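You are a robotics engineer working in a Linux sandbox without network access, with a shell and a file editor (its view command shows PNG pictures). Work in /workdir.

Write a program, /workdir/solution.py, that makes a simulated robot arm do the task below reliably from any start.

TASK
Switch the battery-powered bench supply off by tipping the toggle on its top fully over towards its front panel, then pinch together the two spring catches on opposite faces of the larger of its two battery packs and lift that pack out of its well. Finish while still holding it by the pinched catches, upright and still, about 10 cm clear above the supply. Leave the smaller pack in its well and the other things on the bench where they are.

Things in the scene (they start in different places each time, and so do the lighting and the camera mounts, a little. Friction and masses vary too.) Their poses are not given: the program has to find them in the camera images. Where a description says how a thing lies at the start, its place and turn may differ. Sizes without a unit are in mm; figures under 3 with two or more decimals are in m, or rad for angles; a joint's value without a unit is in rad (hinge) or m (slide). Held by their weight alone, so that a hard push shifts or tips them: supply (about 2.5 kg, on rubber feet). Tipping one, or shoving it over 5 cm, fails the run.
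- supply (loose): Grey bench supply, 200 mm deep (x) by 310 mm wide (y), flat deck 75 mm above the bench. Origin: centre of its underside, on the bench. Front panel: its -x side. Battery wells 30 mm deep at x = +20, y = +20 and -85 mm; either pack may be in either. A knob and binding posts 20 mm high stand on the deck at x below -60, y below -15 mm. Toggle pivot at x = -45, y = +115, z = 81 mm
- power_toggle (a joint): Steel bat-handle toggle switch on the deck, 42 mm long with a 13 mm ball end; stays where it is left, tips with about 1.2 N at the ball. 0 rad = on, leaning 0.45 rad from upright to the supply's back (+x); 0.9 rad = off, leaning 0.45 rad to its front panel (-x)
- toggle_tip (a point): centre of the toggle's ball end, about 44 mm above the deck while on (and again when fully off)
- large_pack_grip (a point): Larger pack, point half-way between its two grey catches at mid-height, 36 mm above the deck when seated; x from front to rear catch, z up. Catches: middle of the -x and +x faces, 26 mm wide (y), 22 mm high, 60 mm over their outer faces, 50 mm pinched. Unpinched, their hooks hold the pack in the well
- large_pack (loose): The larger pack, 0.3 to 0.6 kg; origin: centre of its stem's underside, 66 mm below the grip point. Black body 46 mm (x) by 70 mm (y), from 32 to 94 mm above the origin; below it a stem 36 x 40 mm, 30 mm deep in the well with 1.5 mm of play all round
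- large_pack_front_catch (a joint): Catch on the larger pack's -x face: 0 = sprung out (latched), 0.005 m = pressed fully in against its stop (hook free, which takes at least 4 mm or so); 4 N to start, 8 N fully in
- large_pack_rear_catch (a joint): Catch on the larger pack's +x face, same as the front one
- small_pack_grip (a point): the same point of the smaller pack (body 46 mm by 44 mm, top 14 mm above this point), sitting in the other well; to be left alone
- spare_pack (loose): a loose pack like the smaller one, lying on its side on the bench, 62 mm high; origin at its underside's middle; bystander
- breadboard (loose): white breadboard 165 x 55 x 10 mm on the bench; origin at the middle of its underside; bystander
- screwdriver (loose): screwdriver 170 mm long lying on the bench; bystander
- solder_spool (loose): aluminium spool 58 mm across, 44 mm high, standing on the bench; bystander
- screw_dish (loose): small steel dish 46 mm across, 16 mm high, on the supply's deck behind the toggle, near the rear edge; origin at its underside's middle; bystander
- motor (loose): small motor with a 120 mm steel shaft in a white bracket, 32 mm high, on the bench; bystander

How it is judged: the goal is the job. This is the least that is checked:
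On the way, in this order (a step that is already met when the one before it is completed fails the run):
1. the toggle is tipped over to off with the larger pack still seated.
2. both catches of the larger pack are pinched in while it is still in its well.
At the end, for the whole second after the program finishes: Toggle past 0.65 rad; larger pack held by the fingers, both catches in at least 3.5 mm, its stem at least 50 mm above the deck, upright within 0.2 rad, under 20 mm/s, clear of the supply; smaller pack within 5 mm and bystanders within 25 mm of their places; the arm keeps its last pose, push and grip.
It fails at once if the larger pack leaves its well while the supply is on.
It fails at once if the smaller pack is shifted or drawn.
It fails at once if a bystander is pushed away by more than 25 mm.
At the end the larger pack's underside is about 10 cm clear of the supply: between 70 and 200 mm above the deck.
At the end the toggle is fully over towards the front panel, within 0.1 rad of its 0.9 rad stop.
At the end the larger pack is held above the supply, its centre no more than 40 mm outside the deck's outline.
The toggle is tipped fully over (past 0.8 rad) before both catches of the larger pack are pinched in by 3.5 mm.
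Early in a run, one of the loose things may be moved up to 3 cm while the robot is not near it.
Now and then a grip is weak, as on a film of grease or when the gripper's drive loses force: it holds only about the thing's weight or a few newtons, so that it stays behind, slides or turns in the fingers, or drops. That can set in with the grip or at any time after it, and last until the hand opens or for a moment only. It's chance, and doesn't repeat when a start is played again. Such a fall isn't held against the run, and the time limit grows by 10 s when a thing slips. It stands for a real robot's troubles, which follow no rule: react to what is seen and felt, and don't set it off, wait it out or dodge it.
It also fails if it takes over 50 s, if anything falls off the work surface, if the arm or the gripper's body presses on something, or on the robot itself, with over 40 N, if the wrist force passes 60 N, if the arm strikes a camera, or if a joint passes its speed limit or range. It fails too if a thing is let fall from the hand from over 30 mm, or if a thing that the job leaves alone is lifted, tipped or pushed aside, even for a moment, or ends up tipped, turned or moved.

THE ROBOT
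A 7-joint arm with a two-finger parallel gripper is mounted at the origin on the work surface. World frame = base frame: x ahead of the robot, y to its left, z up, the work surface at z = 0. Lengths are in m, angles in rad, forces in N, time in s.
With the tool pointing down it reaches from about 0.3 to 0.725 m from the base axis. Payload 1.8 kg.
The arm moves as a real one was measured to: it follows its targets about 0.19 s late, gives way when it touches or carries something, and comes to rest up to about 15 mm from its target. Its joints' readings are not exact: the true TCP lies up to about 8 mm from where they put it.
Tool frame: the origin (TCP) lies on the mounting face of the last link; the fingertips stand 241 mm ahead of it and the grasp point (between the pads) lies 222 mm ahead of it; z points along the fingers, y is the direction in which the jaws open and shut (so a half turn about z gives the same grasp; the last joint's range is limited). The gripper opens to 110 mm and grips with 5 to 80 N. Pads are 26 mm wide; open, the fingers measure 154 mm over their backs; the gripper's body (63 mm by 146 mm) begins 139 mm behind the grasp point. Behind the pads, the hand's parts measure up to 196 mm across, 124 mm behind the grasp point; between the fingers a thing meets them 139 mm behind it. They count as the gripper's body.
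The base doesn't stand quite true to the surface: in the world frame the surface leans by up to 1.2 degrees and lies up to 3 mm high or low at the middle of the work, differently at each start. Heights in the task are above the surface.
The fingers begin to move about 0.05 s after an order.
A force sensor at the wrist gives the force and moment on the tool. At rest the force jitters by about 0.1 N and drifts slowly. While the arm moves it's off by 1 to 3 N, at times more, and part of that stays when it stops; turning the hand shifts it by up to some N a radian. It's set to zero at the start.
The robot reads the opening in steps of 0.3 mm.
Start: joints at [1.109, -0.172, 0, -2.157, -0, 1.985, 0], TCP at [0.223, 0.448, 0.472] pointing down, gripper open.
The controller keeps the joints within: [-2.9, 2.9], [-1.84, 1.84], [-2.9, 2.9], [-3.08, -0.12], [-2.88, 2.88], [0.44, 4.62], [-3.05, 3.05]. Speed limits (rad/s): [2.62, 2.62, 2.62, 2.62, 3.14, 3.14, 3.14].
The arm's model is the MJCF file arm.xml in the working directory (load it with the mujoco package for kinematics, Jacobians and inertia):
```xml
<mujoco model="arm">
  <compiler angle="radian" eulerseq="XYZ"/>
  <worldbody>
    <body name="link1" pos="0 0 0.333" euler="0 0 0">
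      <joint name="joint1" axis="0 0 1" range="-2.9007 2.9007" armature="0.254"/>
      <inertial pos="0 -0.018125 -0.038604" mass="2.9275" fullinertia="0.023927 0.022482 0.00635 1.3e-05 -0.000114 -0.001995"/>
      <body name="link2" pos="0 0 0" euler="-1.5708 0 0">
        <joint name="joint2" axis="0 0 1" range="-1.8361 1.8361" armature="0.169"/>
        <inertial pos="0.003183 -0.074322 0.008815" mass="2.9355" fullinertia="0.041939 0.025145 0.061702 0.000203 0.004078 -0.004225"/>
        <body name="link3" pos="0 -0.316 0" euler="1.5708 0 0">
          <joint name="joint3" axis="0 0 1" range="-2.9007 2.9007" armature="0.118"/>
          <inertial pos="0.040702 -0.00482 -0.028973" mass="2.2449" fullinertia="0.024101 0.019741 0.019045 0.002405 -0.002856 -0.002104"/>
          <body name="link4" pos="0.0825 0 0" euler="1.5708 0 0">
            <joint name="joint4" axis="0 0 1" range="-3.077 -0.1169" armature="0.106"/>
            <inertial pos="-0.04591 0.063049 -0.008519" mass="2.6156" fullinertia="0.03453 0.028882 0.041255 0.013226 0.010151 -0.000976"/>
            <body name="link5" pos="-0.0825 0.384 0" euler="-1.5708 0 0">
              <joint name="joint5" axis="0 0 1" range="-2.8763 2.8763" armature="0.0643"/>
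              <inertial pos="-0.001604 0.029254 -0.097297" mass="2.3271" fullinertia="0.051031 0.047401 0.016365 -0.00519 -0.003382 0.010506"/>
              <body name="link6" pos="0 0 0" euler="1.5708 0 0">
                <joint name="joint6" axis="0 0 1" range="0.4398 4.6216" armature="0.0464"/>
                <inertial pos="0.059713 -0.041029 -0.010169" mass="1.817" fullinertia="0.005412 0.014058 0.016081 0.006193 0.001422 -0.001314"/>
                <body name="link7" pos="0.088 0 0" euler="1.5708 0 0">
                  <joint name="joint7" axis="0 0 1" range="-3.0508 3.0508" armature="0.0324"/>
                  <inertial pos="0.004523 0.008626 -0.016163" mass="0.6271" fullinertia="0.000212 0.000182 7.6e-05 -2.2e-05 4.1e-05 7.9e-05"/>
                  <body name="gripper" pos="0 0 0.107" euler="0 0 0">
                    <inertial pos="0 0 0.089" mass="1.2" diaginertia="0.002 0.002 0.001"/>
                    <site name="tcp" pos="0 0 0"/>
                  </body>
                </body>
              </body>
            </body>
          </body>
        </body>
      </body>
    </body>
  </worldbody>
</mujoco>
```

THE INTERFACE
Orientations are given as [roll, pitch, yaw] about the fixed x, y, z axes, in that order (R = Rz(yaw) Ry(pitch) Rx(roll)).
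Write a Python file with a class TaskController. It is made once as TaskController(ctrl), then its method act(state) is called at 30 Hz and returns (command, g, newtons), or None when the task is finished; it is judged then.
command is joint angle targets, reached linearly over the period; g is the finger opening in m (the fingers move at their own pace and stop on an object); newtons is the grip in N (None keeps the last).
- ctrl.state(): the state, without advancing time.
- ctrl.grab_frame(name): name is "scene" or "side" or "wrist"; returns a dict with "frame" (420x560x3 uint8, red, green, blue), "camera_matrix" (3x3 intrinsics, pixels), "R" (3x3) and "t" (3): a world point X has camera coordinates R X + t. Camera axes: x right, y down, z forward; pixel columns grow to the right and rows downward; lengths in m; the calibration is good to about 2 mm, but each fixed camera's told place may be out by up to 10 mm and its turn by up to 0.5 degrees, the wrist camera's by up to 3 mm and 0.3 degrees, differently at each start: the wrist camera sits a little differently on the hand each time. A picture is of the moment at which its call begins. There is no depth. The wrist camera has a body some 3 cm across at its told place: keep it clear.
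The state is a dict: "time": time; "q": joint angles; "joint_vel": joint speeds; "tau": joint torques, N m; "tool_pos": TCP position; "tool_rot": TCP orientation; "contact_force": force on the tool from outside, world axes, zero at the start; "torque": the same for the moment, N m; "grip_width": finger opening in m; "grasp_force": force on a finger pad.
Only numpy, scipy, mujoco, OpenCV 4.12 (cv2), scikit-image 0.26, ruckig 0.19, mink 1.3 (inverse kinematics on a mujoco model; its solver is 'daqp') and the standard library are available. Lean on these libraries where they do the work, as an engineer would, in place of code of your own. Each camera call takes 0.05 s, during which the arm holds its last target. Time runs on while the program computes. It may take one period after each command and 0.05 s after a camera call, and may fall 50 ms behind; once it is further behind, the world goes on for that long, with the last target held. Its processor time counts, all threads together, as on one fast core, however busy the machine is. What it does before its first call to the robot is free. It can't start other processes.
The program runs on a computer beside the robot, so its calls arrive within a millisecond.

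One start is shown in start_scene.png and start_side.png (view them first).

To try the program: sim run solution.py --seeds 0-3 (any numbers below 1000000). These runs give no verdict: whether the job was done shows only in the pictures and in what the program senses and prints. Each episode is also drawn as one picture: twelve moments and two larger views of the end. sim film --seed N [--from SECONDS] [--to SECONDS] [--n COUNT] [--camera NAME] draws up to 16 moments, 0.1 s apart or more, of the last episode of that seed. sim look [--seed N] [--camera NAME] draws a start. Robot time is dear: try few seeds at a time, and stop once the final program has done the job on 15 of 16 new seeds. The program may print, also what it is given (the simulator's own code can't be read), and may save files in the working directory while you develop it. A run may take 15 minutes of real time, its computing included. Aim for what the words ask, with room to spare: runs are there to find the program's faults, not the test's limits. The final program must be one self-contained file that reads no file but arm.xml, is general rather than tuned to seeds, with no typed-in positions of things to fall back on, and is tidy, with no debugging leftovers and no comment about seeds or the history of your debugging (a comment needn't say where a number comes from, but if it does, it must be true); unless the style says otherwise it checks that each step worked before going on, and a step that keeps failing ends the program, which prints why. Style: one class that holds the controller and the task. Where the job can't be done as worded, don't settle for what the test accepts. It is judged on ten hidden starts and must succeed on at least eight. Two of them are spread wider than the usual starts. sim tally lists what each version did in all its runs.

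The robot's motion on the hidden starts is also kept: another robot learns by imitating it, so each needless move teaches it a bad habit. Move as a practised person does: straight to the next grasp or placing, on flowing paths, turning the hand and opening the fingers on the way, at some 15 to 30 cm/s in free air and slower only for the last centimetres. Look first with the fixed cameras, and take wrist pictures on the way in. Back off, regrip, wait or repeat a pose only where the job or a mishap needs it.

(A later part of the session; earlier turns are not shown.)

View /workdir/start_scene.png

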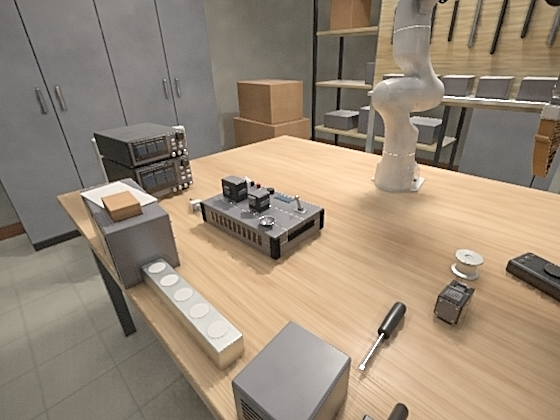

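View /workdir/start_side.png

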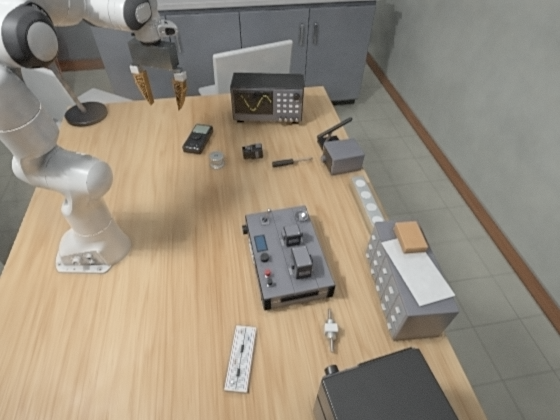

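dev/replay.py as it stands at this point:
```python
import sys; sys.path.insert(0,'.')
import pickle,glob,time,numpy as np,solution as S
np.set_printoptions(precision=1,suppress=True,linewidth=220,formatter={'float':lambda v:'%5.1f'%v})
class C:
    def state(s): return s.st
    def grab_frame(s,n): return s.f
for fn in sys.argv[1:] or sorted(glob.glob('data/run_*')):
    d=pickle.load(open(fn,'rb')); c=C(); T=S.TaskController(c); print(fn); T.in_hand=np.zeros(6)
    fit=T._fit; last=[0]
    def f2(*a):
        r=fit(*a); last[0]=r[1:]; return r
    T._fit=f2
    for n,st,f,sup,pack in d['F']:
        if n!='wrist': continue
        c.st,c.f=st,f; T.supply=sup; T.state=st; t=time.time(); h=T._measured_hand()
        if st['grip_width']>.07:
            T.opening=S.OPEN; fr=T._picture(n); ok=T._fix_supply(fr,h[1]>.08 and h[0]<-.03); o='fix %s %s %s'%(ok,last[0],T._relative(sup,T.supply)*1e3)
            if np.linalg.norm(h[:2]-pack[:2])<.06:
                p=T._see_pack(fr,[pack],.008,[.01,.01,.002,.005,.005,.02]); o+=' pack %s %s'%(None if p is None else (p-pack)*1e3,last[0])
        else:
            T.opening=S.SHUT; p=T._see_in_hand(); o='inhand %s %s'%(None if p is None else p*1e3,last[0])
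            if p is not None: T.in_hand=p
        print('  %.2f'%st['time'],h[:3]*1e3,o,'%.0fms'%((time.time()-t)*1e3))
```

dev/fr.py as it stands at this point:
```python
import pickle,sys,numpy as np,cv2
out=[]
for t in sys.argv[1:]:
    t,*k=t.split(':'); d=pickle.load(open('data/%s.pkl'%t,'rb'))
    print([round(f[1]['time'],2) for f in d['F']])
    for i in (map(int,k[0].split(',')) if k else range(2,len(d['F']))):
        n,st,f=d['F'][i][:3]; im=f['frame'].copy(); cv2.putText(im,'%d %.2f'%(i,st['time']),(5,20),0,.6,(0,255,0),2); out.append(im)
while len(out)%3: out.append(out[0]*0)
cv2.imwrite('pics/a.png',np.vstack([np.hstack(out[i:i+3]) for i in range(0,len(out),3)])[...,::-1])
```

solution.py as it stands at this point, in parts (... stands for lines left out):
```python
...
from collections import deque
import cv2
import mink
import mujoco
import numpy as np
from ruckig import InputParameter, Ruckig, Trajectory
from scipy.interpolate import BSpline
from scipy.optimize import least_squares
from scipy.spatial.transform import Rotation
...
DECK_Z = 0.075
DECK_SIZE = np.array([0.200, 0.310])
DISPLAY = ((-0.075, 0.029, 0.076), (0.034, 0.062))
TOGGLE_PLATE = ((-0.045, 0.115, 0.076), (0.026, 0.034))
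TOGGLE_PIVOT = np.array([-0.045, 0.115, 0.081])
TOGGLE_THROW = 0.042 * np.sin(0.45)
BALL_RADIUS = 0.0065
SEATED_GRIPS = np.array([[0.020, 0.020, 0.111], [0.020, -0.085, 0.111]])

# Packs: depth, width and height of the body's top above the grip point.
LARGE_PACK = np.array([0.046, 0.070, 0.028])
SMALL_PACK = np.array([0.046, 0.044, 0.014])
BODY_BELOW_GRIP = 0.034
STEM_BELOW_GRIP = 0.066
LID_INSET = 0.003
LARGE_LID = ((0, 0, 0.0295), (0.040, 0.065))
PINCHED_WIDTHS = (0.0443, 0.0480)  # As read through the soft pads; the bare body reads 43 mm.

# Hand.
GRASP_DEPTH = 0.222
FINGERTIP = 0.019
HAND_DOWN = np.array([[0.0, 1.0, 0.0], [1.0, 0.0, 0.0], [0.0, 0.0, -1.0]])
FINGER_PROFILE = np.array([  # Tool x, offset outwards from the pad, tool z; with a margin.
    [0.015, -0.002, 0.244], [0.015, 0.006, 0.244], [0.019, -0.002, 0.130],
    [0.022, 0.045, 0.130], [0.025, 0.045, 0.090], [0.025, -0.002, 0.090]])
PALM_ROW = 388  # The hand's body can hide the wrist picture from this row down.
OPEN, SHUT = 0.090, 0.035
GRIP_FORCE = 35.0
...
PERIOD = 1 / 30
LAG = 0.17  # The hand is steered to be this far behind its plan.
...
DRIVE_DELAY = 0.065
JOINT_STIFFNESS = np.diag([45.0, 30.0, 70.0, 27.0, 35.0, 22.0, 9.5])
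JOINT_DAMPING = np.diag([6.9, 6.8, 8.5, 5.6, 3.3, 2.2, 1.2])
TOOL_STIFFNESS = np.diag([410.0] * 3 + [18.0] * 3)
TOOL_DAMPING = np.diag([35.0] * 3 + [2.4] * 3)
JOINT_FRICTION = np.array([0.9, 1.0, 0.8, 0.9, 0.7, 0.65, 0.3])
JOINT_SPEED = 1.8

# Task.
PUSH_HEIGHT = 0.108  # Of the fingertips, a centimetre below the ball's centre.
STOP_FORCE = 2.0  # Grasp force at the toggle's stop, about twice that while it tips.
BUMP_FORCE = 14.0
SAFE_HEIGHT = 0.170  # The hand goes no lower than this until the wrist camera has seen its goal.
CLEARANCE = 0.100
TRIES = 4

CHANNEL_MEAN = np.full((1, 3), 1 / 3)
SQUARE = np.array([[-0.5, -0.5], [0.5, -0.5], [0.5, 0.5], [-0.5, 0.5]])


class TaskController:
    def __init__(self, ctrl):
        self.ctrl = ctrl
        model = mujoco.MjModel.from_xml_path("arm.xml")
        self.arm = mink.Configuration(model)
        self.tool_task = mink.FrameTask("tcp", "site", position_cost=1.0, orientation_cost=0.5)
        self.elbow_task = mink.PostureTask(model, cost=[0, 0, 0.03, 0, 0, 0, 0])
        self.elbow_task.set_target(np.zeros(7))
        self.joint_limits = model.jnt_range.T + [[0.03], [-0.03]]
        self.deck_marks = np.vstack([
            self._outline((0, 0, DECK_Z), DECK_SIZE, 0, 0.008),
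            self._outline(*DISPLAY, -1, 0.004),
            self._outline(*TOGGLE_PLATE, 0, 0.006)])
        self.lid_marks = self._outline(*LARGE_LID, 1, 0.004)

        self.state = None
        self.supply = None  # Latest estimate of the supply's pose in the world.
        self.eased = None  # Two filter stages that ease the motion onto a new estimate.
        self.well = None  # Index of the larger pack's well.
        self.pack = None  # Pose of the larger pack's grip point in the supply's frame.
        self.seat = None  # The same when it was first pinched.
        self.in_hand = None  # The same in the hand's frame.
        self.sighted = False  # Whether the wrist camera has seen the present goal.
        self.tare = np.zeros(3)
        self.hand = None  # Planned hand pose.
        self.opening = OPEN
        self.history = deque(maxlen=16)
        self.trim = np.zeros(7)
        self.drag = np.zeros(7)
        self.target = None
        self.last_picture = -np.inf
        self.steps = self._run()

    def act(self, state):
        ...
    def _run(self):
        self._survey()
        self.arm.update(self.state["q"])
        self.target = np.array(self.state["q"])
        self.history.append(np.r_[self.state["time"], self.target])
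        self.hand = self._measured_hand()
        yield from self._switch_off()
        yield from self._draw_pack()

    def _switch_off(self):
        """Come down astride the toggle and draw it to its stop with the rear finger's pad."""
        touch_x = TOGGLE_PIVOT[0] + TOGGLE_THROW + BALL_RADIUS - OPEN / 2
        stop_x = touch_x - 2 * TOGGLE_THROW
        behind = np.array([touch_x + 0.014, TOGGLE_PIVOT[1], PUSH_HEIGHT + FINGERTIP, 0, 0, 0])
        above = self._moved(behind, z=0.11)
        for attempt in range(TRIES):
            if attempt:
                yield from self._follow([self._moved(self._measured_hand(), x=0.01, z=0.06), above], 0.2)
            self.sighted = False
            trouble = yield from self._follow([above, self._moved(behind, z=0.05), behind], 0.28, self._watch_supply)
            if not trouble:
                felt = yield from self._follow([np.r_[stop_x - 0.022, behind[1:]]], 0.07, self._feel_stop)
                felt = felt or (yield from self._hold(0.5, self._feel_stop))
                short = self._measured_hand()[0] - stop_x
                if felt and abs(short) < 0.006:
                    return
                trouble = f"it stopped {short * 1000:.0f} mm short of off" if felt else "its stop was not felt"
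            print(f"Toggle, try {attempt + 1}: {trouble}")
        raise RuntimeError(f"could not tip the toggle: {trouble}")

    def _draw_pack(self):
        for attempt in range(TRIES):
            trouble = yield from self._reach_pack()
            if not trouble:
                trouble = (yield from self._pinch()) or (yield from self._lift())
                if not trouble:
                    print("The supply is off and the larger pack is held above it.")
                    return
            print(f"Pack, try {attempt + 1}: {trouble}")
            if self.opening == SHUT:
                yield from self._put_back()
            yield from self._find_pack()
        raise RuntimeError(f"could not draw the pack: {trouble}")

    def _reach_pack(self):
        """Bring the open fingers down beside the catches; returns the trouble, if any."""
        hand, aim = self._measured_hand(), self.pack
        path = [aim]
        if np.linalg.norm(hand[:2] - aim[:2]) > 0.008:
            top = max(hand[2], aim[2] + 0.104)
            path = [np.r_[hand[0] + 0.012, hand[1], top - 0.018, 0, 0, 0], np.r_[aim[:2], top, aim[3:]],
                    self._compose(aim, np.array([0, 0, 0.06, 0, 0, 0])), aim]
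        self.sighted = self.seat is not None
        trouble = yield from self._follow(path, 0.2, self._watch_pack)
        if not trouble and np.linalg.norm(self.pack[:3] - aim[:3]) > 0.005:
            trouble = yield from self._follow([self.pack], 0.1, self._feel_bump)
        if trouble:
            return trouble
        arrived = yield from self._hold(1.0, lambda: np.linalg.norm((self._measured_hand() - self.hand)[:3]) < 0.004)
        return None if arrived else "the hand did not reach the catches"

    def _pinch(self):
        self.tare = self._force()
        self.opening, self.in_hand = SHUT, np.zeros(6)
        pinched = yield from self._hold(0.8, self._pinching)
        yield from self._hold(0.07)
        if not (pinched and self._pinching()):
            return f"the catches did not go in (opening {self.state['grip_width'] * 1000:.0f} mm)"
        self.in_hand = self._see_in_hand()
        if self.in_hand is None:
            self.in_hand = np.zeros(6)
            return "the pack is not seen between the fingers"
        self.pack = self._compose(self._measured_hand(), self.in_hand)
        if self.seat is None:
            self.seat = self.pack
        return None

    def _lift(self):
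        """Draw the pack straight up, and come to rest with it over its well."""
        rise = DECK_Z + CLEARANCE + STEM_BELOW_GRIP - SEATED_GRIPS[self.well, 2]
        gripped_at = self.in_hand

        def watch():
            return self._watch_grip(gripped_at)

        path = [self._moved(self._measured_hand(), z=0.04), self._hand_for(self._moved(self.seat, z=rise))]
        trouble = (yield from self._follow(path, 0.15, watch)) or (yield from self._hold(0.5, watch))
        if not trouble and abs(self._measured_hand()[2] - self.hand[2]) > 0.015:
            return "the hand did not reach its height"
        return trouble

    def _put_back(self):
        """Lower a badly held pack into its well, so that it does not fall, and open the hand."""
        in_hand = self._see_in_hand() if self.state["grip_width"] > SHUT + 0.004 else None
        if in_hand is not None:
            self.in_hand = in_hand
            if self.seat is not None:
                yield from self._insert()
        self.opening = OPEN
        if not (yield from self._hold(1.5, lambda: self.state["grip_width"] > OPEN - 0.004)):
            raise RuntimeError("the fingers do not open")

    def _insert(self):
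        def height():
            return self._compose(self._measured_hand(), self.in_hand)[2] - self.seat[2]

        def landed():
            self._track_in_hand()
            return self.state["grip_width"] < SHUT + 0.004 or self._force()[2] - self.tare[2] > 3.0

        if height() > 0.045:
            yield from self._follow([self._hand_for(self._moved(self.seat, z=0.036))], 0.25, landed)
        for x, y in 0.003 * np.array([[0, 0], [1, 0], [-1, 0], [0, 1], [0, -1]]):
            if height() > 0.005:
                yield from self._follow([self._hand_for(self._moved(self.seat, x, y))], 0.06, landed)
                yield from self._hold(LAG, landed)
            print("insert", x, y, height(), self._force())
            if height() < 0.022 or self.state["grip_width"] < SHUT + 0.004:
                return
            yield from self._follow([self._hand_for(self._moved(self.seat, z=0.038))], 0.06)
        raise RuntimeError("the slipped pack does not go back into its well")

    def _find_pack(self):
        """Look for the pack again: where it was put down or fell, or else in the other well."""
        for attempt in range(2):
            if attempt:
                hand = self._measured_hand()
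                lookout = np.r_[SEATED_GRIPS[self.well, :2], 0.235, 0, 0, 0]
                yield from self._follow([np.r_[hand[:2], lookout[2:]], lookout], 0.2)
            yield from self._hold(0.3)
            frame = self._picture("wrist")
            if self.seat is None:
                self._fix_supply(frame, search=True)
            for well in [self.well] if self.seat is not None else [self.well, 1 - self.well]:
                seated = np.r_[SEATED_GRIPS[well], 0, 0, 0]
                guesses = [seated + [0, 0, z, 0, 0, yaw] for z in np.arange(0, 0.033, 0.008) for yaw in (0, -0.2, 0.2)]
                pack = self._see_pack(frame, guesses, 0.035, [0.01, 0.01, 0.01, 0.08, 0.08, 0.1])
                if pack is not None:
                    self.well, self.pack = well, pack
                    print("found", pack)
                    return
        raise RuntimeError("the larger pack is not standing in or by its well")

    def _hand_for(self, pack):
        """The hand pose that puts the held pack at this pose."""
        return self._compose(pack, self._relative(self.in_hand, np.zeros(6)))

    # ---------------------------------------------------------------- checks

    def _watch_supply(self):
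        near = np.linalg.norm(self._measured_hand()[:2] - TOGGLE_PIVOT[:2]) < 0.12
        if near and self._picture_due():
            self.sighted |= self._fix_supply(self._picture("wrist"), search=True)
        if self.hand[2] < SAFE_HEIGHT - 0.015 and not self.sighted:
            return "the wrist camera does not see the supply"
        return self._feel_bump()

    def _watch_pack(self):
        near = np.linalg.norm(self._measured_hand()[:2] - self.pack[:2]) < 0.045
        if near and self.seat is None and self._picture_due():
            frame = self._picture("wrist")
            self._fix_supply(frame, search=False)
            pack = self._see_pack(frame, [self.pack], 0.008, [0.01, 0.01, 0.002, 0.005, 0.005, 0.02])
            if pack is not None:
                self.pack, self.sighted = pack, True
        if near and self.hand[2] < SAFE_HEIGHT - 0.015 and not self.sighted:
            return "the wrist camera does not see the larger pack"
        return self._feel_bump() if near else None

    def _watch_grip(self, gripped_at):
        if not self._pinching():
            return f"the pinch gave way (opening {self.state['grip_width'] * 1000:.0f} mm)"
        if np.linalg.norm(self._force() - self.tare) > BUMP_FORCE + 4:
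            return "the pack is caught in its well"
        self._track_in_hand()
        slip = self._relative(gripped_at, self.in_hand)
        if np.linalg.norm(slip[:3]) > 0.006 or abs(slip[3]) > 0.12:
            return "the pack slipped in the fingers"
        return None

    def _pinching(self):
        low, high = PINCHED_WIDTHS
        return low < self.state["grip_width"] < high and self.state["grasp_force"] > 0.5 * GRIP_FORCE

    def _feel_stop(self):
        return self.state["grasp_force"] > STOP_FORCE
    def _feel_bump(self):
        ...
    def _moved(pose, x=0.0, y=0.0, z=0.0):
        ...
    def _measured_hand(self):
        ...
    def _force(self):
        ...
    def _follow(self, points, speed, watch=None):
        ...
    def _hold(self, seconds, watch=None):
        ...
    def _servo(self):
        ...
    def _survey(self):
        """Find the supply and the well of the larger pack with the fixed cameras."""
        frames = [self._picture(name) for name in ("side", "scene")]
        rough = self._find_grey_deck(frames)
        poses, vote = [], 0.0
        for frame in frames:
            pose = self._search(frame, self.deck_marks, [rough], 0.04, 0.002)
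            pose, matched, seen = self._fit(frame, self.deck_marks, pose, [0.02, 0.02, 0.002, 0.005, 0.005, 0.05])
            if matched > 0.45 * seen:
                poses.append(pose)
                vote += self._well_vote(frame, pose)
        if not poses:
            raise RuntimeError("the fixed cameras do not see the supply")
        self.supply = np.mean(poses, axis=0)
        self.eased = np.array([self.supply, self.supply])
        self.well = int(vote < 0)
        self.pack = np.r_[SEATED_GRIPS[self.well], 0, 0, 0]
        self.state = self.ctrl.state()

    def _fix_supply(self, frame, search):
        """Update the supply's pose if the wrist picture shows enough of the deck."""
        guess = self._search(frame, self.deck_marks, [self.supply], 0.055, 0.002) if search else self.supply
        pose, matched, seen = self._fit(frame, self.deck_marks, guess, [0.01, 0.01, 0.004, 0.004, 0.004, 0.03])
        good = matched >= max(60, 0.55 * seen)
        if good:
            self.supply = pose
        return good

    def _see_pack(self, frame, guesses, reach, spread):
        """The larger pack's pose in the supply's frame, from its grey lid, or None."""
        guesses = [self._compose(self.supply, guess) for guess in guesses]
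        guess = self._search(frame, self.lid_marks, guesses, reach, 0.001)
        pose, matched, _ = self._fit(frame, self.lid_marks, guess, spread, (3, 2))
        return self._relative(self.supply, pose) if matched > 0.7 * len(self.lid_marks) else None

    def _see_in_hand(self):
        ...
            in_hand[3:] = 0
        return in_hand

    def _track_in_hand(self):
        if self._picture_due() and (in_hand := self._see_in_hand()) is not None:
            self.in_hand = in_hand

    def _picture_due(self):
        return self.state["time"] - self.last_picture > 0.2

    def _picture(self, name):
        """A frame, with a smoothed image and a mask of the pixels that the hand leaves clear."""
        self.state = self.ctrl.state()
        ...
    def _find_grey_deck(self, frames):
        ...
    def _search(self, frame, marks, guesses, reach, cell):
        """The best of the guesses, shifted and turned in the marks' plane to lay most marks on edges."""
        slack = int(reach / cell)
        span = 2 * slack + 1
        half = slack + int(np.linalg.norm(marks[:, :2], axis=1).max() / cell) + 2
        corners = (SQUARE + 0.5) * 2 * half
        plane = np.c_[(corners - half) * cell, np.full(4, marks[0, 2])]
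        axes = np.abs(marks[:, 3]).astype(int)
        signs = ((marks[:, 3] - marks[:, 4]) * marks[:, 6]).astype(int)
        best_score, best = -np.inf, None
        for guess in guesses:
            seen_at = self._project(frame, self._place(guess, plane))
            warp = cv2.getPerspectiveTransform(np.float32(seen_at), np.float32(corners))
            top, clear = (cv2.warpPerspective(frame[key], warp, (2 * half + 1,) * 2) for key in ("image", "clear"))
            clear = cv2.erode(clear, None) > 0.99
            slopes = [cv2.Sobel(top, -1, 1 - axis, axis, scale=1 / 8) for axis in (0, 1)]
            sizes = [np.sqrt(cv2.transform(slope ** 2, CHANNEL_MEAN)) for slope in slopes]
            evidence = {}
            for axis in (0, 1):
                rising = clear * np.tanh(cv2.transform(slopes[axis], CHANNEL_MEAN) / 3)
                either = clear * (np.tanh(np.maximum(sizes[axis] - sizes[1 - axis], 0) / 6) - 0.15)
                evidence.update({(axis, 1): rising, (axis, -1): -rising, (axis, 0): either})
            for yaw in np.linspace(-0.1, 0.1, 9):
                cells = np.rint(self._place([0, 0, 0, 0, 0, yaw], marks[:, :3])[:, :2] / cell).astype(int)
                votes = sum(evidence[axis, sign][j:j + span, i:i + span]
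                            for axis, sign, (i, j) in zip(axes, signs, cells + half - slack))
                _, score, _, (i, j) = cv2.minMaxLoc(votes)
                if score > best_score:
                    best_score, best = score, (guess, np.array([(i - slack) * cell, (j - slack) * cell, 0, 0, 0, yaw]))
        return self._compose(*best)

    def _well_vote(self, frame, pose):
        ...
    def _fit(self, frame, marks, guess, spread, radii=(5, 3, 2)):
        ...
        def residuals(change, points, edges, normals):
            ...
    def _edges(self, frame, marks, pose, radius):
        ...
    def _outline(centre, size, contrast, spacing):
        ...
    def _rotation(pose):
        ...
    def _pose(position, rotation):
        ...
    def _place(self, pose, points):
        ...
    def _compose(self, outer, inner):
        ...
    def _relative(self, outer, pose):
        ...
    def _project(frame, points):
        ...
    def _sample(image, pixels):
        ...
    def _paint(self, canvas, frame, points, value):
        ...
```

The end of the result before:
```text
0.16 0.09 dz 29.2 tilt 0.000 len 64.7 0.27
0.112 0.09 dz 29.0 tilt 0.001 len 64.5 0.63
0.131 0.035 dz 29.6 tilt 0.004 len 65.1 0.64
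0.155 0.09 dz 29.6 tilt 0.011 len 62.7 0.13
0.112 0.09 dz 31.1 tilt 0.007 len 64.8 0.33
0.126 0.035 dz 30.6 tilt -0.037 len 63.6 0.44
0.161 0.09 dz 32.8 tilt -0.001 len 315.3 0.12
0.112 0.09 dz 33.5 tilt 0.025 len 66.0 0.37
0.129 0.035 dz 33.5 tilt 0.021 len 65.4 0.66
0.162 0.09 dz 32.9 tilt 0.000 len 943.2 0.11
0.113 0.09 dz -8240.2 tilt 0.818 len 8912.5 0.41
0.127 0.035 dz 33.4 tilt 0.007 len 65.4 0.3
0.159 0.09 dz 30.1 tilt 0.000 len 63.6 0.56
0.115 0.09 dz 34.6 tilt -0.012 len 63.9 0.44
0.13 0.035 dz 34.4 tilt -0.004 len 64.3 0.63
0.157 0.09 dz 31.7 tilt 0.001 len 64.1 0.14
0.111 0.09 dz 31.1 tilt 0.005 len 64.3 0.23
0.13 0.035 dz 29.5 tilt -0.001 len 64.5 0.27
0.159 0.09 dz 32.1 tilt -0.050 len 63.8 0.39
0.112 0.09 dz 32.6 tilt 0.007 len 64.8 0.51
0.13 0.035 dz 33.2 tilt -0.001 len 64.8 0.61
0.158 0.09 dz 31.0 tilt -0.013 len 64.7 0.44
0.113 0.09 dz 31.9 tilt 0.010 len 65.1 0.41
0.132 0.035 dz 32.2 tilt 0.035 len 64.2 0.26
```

```bash
cd /workdir; python - <<'E'
s=open('solution.py').read()
def between(a,b,new):
    global s
    i=s.index(a); j=s.index(b,i); s=s[:i]+new+s[j:]
def rep(a,b):
    global s
    assert a in s,a
    s=s.replace(a,b)
rep("((0, 0, 0.0295), (0.040, 0.065))","((0, 0, 0.030), (0.040, 0.0645))")
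rep("SAFE_HEIGHT = 0.170 ","SAFE_HEIGHT = 0.155 ")
rep("CLEARANCE = 0.100\n","LOOKOUT_HEIGHT = 0.235\nSET_DOWN_X = -0.038  # Bare deck in front of either well.\nCLEARANCE = 0.100\n")
rep("        self.seat = None  # The same when it was first pinched.\n","")
rep("        self.sighted = False  # W","        self.disturbed = False  # Whether the pack may have left its seat.\n        self.sighted = False  # W")
rep("stop_x - 0.022","stop_x - 0.016")
rep('''                yield from self._follow([self._moved(self._measured_hand(), x=0.01, z=0.06), above], 0.2)''','''                hand = self._measured_hand()
                yield from self._follow([self._moved(hand, x=0.008), self._moved(hand, x=0.008, z=0.06), above], 0.2)''')
rep("                yield from self._put_back()","                yield from self._let_go()")
between("    def _reach_pack","    def _hand_for",'''    def _reach_pack(self):
        """Bring the open fingers down beside the catches; returns the trouble, if any."""
        hand, aim = self._measured_hand(), self.pack
        top = max(hand[2], aim[2] + 0.095)
        path = [self._compose(aim, np.array([0, 0, 0.05, 0, 0, 0])), aim]
        if self._astride(aim, 0.008) and hand[2] < aim[2] + 0.05:
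            path = [aim]
        elif hand[2] < SAFE_HEIGHT:
            path = [self._moved(hand, x=0.012, z=0.004), np.r_[hand[0] + 0.02, hand[1], top - 0.01, 0, 0, 0],
                    np.r_[aim[:2], top, aim[3:]], *path]
        trouble = yield from self._follow(path, 0.2, self._watch_pack)
        if not trouble and np.linalg.norm(self.pack[:3] - aim[:3]) > 0.006:
            trouble = yield from self._follow([self.pack], 0.1, self._feel_bump)
        trouble = trouble or (yield from self._hold(LAG / 2, self._feel_bump))
        if trouble:
            yield from self._back_up()
            return trouble
        arrived = yield from self._hold(1.0, lambda: np.linalg.norm((self._measured_hand() - self.hand)[:3]) < 0.004)
        return None if arrived else "the hand did not reach the catches"

    def _pinch(self):
        self.tare = self._force()
        self.opening, self.in_hand, self.disturbed = SHUT, np.zeros(6), True
        self.pack = self._measured_hand()
        pinched = yield from self._hold(0.8, self._pinching)
        yield from self._hold(0.05)
        if not (pinched and self._pinching()):
            return f"the catches did not go in (opening {self.state['grip_width'] * 1000:.0f} mm)"
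        if not self._see_in_hand():
            return "the pack is not seen between the fingers"
        self.pack = self._held_pack()
        return None

    def _lift(self):
        """Draw the pack up and bring it to rest, upright, at its height over the deck."""
        gripped_at = self.in_hand

        def watch():
            if not self._pinching():
                return f"the pinch gave way (opening {self.state['grip_width'] * 1000:.0f} mm)"
            if np.linalg.norm(self._force() - self.tare) > BUMP_FORCE + 4:
                return "the pack is caught"
            if self._picture_due():
                self._see_in_hand()
            slip = self._relative(gripped_at, self.in_hand)
            if np.linalg.norm(slip[:3]) > 0.007 or abs(slip[3]) > 0.13:
                return "the pack slipped in the fingers"
            return None

        top = np.r_[self.pack[:2], DECK_Z + CLEARANCE + STEM_BELOW_GRIP, 0, 0, self.pack[5]]
        path = [self._moved(self._measured_hand(), z=0.05), self._hand_for(top)]
        trouble = (yield from self._follow(path, 0.15, watch)) or (yield from self._hold(0.45, watch))
        if not trouble and abs(self._held_pack()[2] - top[2]) > 0.02:
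            return "the pack did not reach its height"
        return trouble

    def _let_go(self):
        """Open the hand, having first set the pack down if it still hangs in the fingers."""
        yield from self._hold(LAG)
        if self._holding():
            self._see_in_hand()
            yield from self._set_down()
        self.opening = OPEN
        if not (yield from self._hold(1.5, lambda: self.state["grip_width"] > OPEN - 0.004)):
            raise RuntimeError("the fingers do not open")

    def _set_down(self):
        """Lower the pack back if it has barely left its place; else stand it on the bare deck.

        The well has too little play to take it back from a grip that slips.
        """
        def landed():
            return not self._holding() or self._force()[2] - self.tare[2] > 2.0

        def lost():
            if self._picture_due():
                self._see_in_hand()
            return not self._holding()

        held, standing_z = self._held_pack(), DECK_Z + STEM_BELOW_GRIP
        if held[2] > max(standing_z - 0.004, self.pack[2] + 0.008):
            self.pack = np.array([SET_DOWN_X, SEATED_GRIPS[self.well, 1], standing_z, 0, 0, 0])
            over = max(held[2] - 0.03, standing_z + 0.025)
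            path = [np.r_[held[:2], over, 0, 0, 0], np.r_[self.pack[:2], over, 0, 0, 0], self._moved(self.pack, z=0.012)]
            if (yield from self._follow([self._hand_for(pose) for pose in path], 0.2, lost)):
                return
        if self._held_pack()[2] > self.pack[2] + 0.005:
            if not (yield from self._follow([self._hand_for(self._moved(self.pack, z=-0.005))], 0.08, landed)):
                yield from self._hold(0.3, landed)

    def _back_up(self):
        hand = self._measured_hand()
        lookout = np.r_[self.pack[:2], LOOKOUT_HEIGHT, 0, 0, 0]
        yield from self._follow([self._compose(hand, np.array([0, 0, 0.06, 0, 0, 0])), lookout], 0.2)

    def _find_pack(self):
        """Look for the pack again: standing or leaning where it was left, or else in the other well."""
        attitudes = [(tilt, 0, 0) for tilt in np.linspace(-0.6, 0.6, 7)]
        attitudes += [(0, -0.25, 0), (0, 0.25, 0), (0, 0, -0.2), (0, 0, 0.2)]
        for attempt in range(2):
            if attempt:
                yield from self._back_up()
            yield from self._hold(0.5 if attempt else 0.2)
            frame = self._picture("wrist")
            if self.disturbed:
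                guesses = [np.r_[self.pack[:2], z, attitude] for attitude in attitudes
                           for z in SEATED_GRIPS[0, 2] + np.arange(0, 0.033, 0.008)]
                pack = self._see_pack(frame, guesses, 0.045, LOOSE)
            else:
                self._fix_supply(frame, search=True)
                pack = self._see_pack(frame, [np.r_[grip, 0, 0, 0] for grip in SEATED_GRIPS], 0.01, SEATED)
            if pack is not None:
                self.pack, self.sighted = pack, True
                if not self.disturbed:
                    self.well = int(np.argmin(np.abs(SEATED_GRIPS[:, 1] - pack[1])))
                print("found", pack)
                return
        raise RuntimeError("the larger pack is not standing on the supply; it may have toppled")

    def _held_pack(self):
        return self._compose(self._measured_hand(), self.in_hand)

''')
between("    def _watch_supply","    def _pinching",'''    def _watch_supply(self):
        blind = self.hand[2] < SAFE_HEIGHT and not self.sighted
        near = np.linalg.norm(self._measured_hand()[:2] - TOGGLE_PIVOT[:2]) < 0.12
        if blind or (near and self._picture_due()):
            self.sighted |= self._fix_supply(self._picture("wrist"), search=True)
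        return "the wrist camera does not see the supply" if blind and not self.sighted else self._feel_bump()

    def _watch_pack(self):
        if not self._astride(self.pack, 0.03):
            return None
        blind = self.hand[2] < SAFE_HEIGHT and not self.sighted
        if blind or self._picture_due():
            frame = self._picture("wrist")
            if not self.disturbed:
                self._fix_supply(frame, search=False)
            pack = self._see_pack(frame, [self.pack], 0.008, LOOSE if self.disturbed else SEATED)
            if pack is not None:
                self.pack, self.sighted = pack, True
        return "the wrist camera does not see the larger pack" if blind and not self.sighted else self._feel_bump()

    def _astride(self, pack, margin):
        """Whether the hand is this close to the pack's upright axis."""
        return np.linalg.norm(self._relative(pack, self._measured_hand())[:2]) < margin

    def _holding(self):
        return self.state["grip_width"] > SHUT + 0.004 and self.state["grasp_force"] > 0.2

''')
rep("    def _draw_pack(self):\n","    def _draw_pack(self):\n        self.sighted = False\n")
between("        guess = self._search(frame, self.lid_marks","    def _picture_due",'''        guess, score = self._search(frame, self.lid_marks, guesses, reach, 0.001)
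        pose, matched, _ = self._fit(frame, self.lid_marks, guess, spread, (3, 2))
        self.dbg = score, matched
        return self._relative(self.supply, pose) if score > 0.45 and matched > 0.7 * len(self.lid_marks) else None

    def _see_in_hand(self):
        """Update where the pack sits in the hand, if its lid is seen there."""
        frame = self._picture("wrist")
        guesses = [self._compose(frame["hand"], self.in_hand + [0, 0, z, tilt, 0, 0])
                   for z, tilt in ((0, 0), (0.005, 0), (-0.005, 0), (-0.012, 0), (-0.02, 0), (0, -0.2), (0, 0.2))]
        pack = self._see_pack(frame, guesses, 0.014, PINCHED)
        if pack is None:
            return False
        self.in_hand = self._relative(frame["hand"], pack)
        if abs(self.in_hand[3]) < 0.08:  # Too little tilt to measure: level the pack about its lid.
            self.in_hand[1] -= LARGE_PACK[2] * self.in_hand[3]
            self.in_hand[3:] = 0
        return True

''')
rep("pose = self._search(frame, self.deck_marks, [rough]","pose, _ = self._search(frame, self.deck_marks, [rough]")
rep("0.055, 0.002) if search","0.055, 0.002)[0] if search")
rep("return self._compose(*best)","return self._compose(*best), best_score / len(marks)")
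rep('''"""The best of the guesses, shifted and turned in the marks' plane to lay most marks on edges."""''','''"""The guess, shifted and turned in the marks' plane, that lays most marks on edges; and its score."""''')
rep("CHANNEL_MEAN = np","""# How far an edge fit is expected to move each part of the pack's pose.
SEATED = [0.01, 0.01, 0.002, 0.005, 0.005, 0.02]
PINCHED = [0.01, 0.01, 0.010, 0.030, 0.003, 0.01]
LOOSE = [0.01, 0.01, 0.010, 0.030, 0.030, 0.05]

CHANNEL_MEAN = np""")
open('solution.py','w').write(s)
E
cat > dev/replay.py <<'E'
import sys; sys.path.insert(0,'.')
import pickle,glob,time,numpy as np,solution as S,cv2
np.set_printoptions(precision=1,suppress=True,linewidth=220,formatter={'float':lambda v:'%5.0f'%v})
class C:
    def state(s): return s.st
    def grab_frame(s,n): return s.f
for fn in sorted(glob.glob('data/run_*')):
    d=pickle.load(open(fn,'rb')); c=C(); T=S.TaskController(c); T.in_hand=np.zeros(6); o='';i=''
    for n,st,f,sup,pack in d['F'][2:16]:
        c.st,c.f=st,f; T.supply=sup; T.state=st; h=T._measured_hand()
        if st['grip_width']>.07:
            T.opening=S.OPEN
            if T._astride(pack,.03):
                fr=T._picture(n); T._fix_supply(fr,False); T._see_pack(fr,[pack],.008,S.SEATED); o+=' %.2f/%d'%T.dbg
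                T._see_pack(fr,[np.r_[S.SEATED_GRIPS[int(pack[1]>0)],0,0,0]],.008,S.SEATED); o+='(%.2f/%d)'%T.dbg
        else:
            T.opening=S.SHUT; T._see_in_hand(); i+=' %.2f/%d/%.0f'%(*T.dbg,T.in_hand[3]*100)
    print(fn[9:20],o[:90],'|',i)
ims=[]
att=[(t,0,0) for t in np.linspace(-.6,.6,7)]+[(0,-.25,0),(0,.25,0),(0,0,-.2),(0,0,.2)]
for r,ks in (('18975322589',(-2,-1)),('19007252642',(-3,-2,-1)),('19002593819',(-2,-1)),('19009033063',(-5,-4,-1)),('18661708456',(-3,)),('18954704801',(-1,))):
    d=pickle.load(open('data/run_%s.pkl'%r,'rb'))
    for k in ks:
        n,st,f,sup,pack=d['F'][k]; c.st,c.f=st,f; T.supply=sup; T.opening=S.OPEN; fr=T._picture(n); t=time.time()
        p=T._see_pack(fr,[np.r_[.02,.02 if pack[1]>0 else -.085,z,a] for a in att for z in .111+np.arange(0,.033,.008)],.045,S.LOOSE); print(r,k,T.dbg,None if p is None else p*1e3,time.time()-t)
        im=f['frame'].copy()
        if p is not None:
            for u in T._project(fr,T._place(T._compose(sup,p),np.vstack([T.lid_marks[:,:3],T._outline((0,0,-.034),(.046,.07),0,.004)[:,:3]]))): cv2.circle(im,tuple(np.int32(u+.5)),1,(0,255,0),-1)
        ims.append(im[130:,120:400])
cv2.imwrite('pics/a.png',cv2.resize(np.vstack([np.hstack(ims[i:i+4]) for i in (0,4,8)]),None,fx=1.5,fy=1.5)[...,::-1])
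E
OMP_NUM_THREADS=1 python dev/replay.py
```

View /workdir/pics/a.png

```text
18338326294  1.00/52(0.22/21) |  1.00/52/0 1.00/51/0 1.00/52/0 1.00/52/0 1.00/52/0 1.00/52/0 1.00/52/0 1.00/52/0
18341860901  1.00/50(0.37/25) 1.00/49(0.32/17) |  0.99/51/0 0.93/46/0 1.00/51/0 0.94/51/0 0.96/51/0 0.95/52/0 0.97/51/0 0.97/51/0
18575601066  1.00/52(0.28/12) 1.00/52(0.04/0) |  1.00/51/0 1.00/51/0 1.00/51/0 1.00/51/0 1.00/51/0 1.00/51/0 1.00/51/0 1.00/51/0
18575661713  1.00/42(0.29/22) 1.00/50(0.31/18) |  1.00/51/0 1.00/49/0 1.00/50/0 1.00/51/0 1.00/52/0 1.00/52/0 1.00/52/0 1.00/52/0
18576133624  1.00/48(0.34/15) 1.00/45(0.01/0) |  0.99/52/0 1.00/44/0 1.00/52/0 1.00/51/0 1.00/52/0 1.00/51/0 1.00/51/0 1.00/52/0
18577239087  1.00/42(0.44/16) 1.00/44(0.03/3) |  1.00/49/0 1.00/49/0 1.00/50/0 1.00/51/0 1.00/51/0 1.00/52/0 1.00/52/0 1.00/49/0
18591077637  1.00/43(0.48/25) 1.00/37(0.04/3) |  1.00/50/0 1.00/51/0 1.00/50/0 1.00/51/0 1.00/50/0 1.00/50/0 1.00/48/0 1.00/50/0
18593145060  1.00/45(0.21/20) 1.00/52(0.19/22) |  1.00/52/0 1.00/52/0 1.00/52/0 1.00/52/0 1.00/51/0 1.00/52/0 1.00/52/0 1.00/51/0
18594451024  1.00/42(0.46/15) 1.00/47(0.01/2) |  1.00/52/0 1.00/52/0 1.00/52/0 1.00/52/0 1.00/52/0 1.00/51/0 1.00/52/0 1.00/52/0
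18594473142  1.00/52(0.44/17) 0.99/51(0.01/0) |  1.00/52/0 1.00/52/0 1.00/52/0 1.00/52/0 1.00/52/0 1.00/52/0 1.00/52/0 1.00/52/0
18661708456  1.00/42(0.39/17) 1.00/48(0.01/0) 0.53/26(0.52/30) 0.72/43(0.41/29) 0.03/19(0.12/23) | 
18954704801  1.00/45(0.41/20) 1.00/51(0.38/9) 1.00/51(0.36/13) 1.00/51(0.38/20) | 
18955805233  1.00/42(0.41/17) 1.00/52(0.39/17) 1.00/52(0.32/15) 1.00/52(0.29/13) | 
18975322589  1.00/45(0.13/15) 1.00/47(0.26/17) |  1.00/49/0 1.00/51/0 0.99/49/0 1.00/50/0 1.00/47/0 0.99/48/0 1.00/50/0
18975327137  1.00/42(0.31/17) 0.99/48(0.18/10) |  1.00/52/0 1.00/51/0 1.00/51/0 1.00/52/0 1.00/52/0 1.00/52/0 1.00/52/0
19000409508  1.00/42(0.42/16) 1.00/52(0.33/14) 1.00/52(0.31/13) 1.00/52(0.29/12) | 
19002593819  1.00/47(0.29/22) 1.00/48(0.19/16) |  1.00/52/0 1.00/52/0 1.00/52/0 1.00/51/0 1.00/52/0 1.00/52/0 1.00/52/0
19007252642  1.00/50(0.35/26) 1.00/52(0.21/20) |  1.00/52/0 1.00/52/0 1.00/52/0 1.00/52/0 1.00/52/0 1.00/52/0 1.00/52/0
19009033063  1.00/43(0.19/25) 0.83/50(0.31/13) |  0.99/45/0 0.99/45/0 1.00/47/0 1.00/45/0 1.00/46/0 1.00/43/0 1.00/43/0
18975322589 -2 (0.6756353378295898, 21) None 0.18951940536499023
18975322589 -1 (0.7125875032865084, 34) None 0.18735551834106445
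19007252642 -3 (0.889198743380033, 49) [   20  -108   125   392    -3    -2] 0.18242716789245605
19007252642 -2 (0.7069546626164362, 43) [   17   -71   136   594    46   -30] 0.18483638763427734
19007252642 -1 (0.8118070455697867, 44) [   19  -117   118   617     4    41] 0.17707014083862305
19002593819 -2 (0.850220460158128, 48) [   18  -114   125   625    -1     9] 0.1831648349761963
19002593819 -1 (0.852930655846229, 47) [   19  -115   124   628    -4     6] 0.18022751808166504
19009033063 -5 (0.6633487114539514, 42) [   50  -127   102   596     9    21] 0.18903112411499023
19009033063 -4 (0.6856866983266977, 44) [   15   -86   126   368    24   -36] 0.18100357055664062
19009033063 -1 (0.6465195142305814, 32) None 0.18275690078735352
18661708456 -3 (0.9973445305457482, 49) [   20     4   127   185    -2    17] 0.177016019821167
18954704801 -1 (0.9997221873356745, 51) [   19    22   112    54     7   -17] 0.19288945198059082
```

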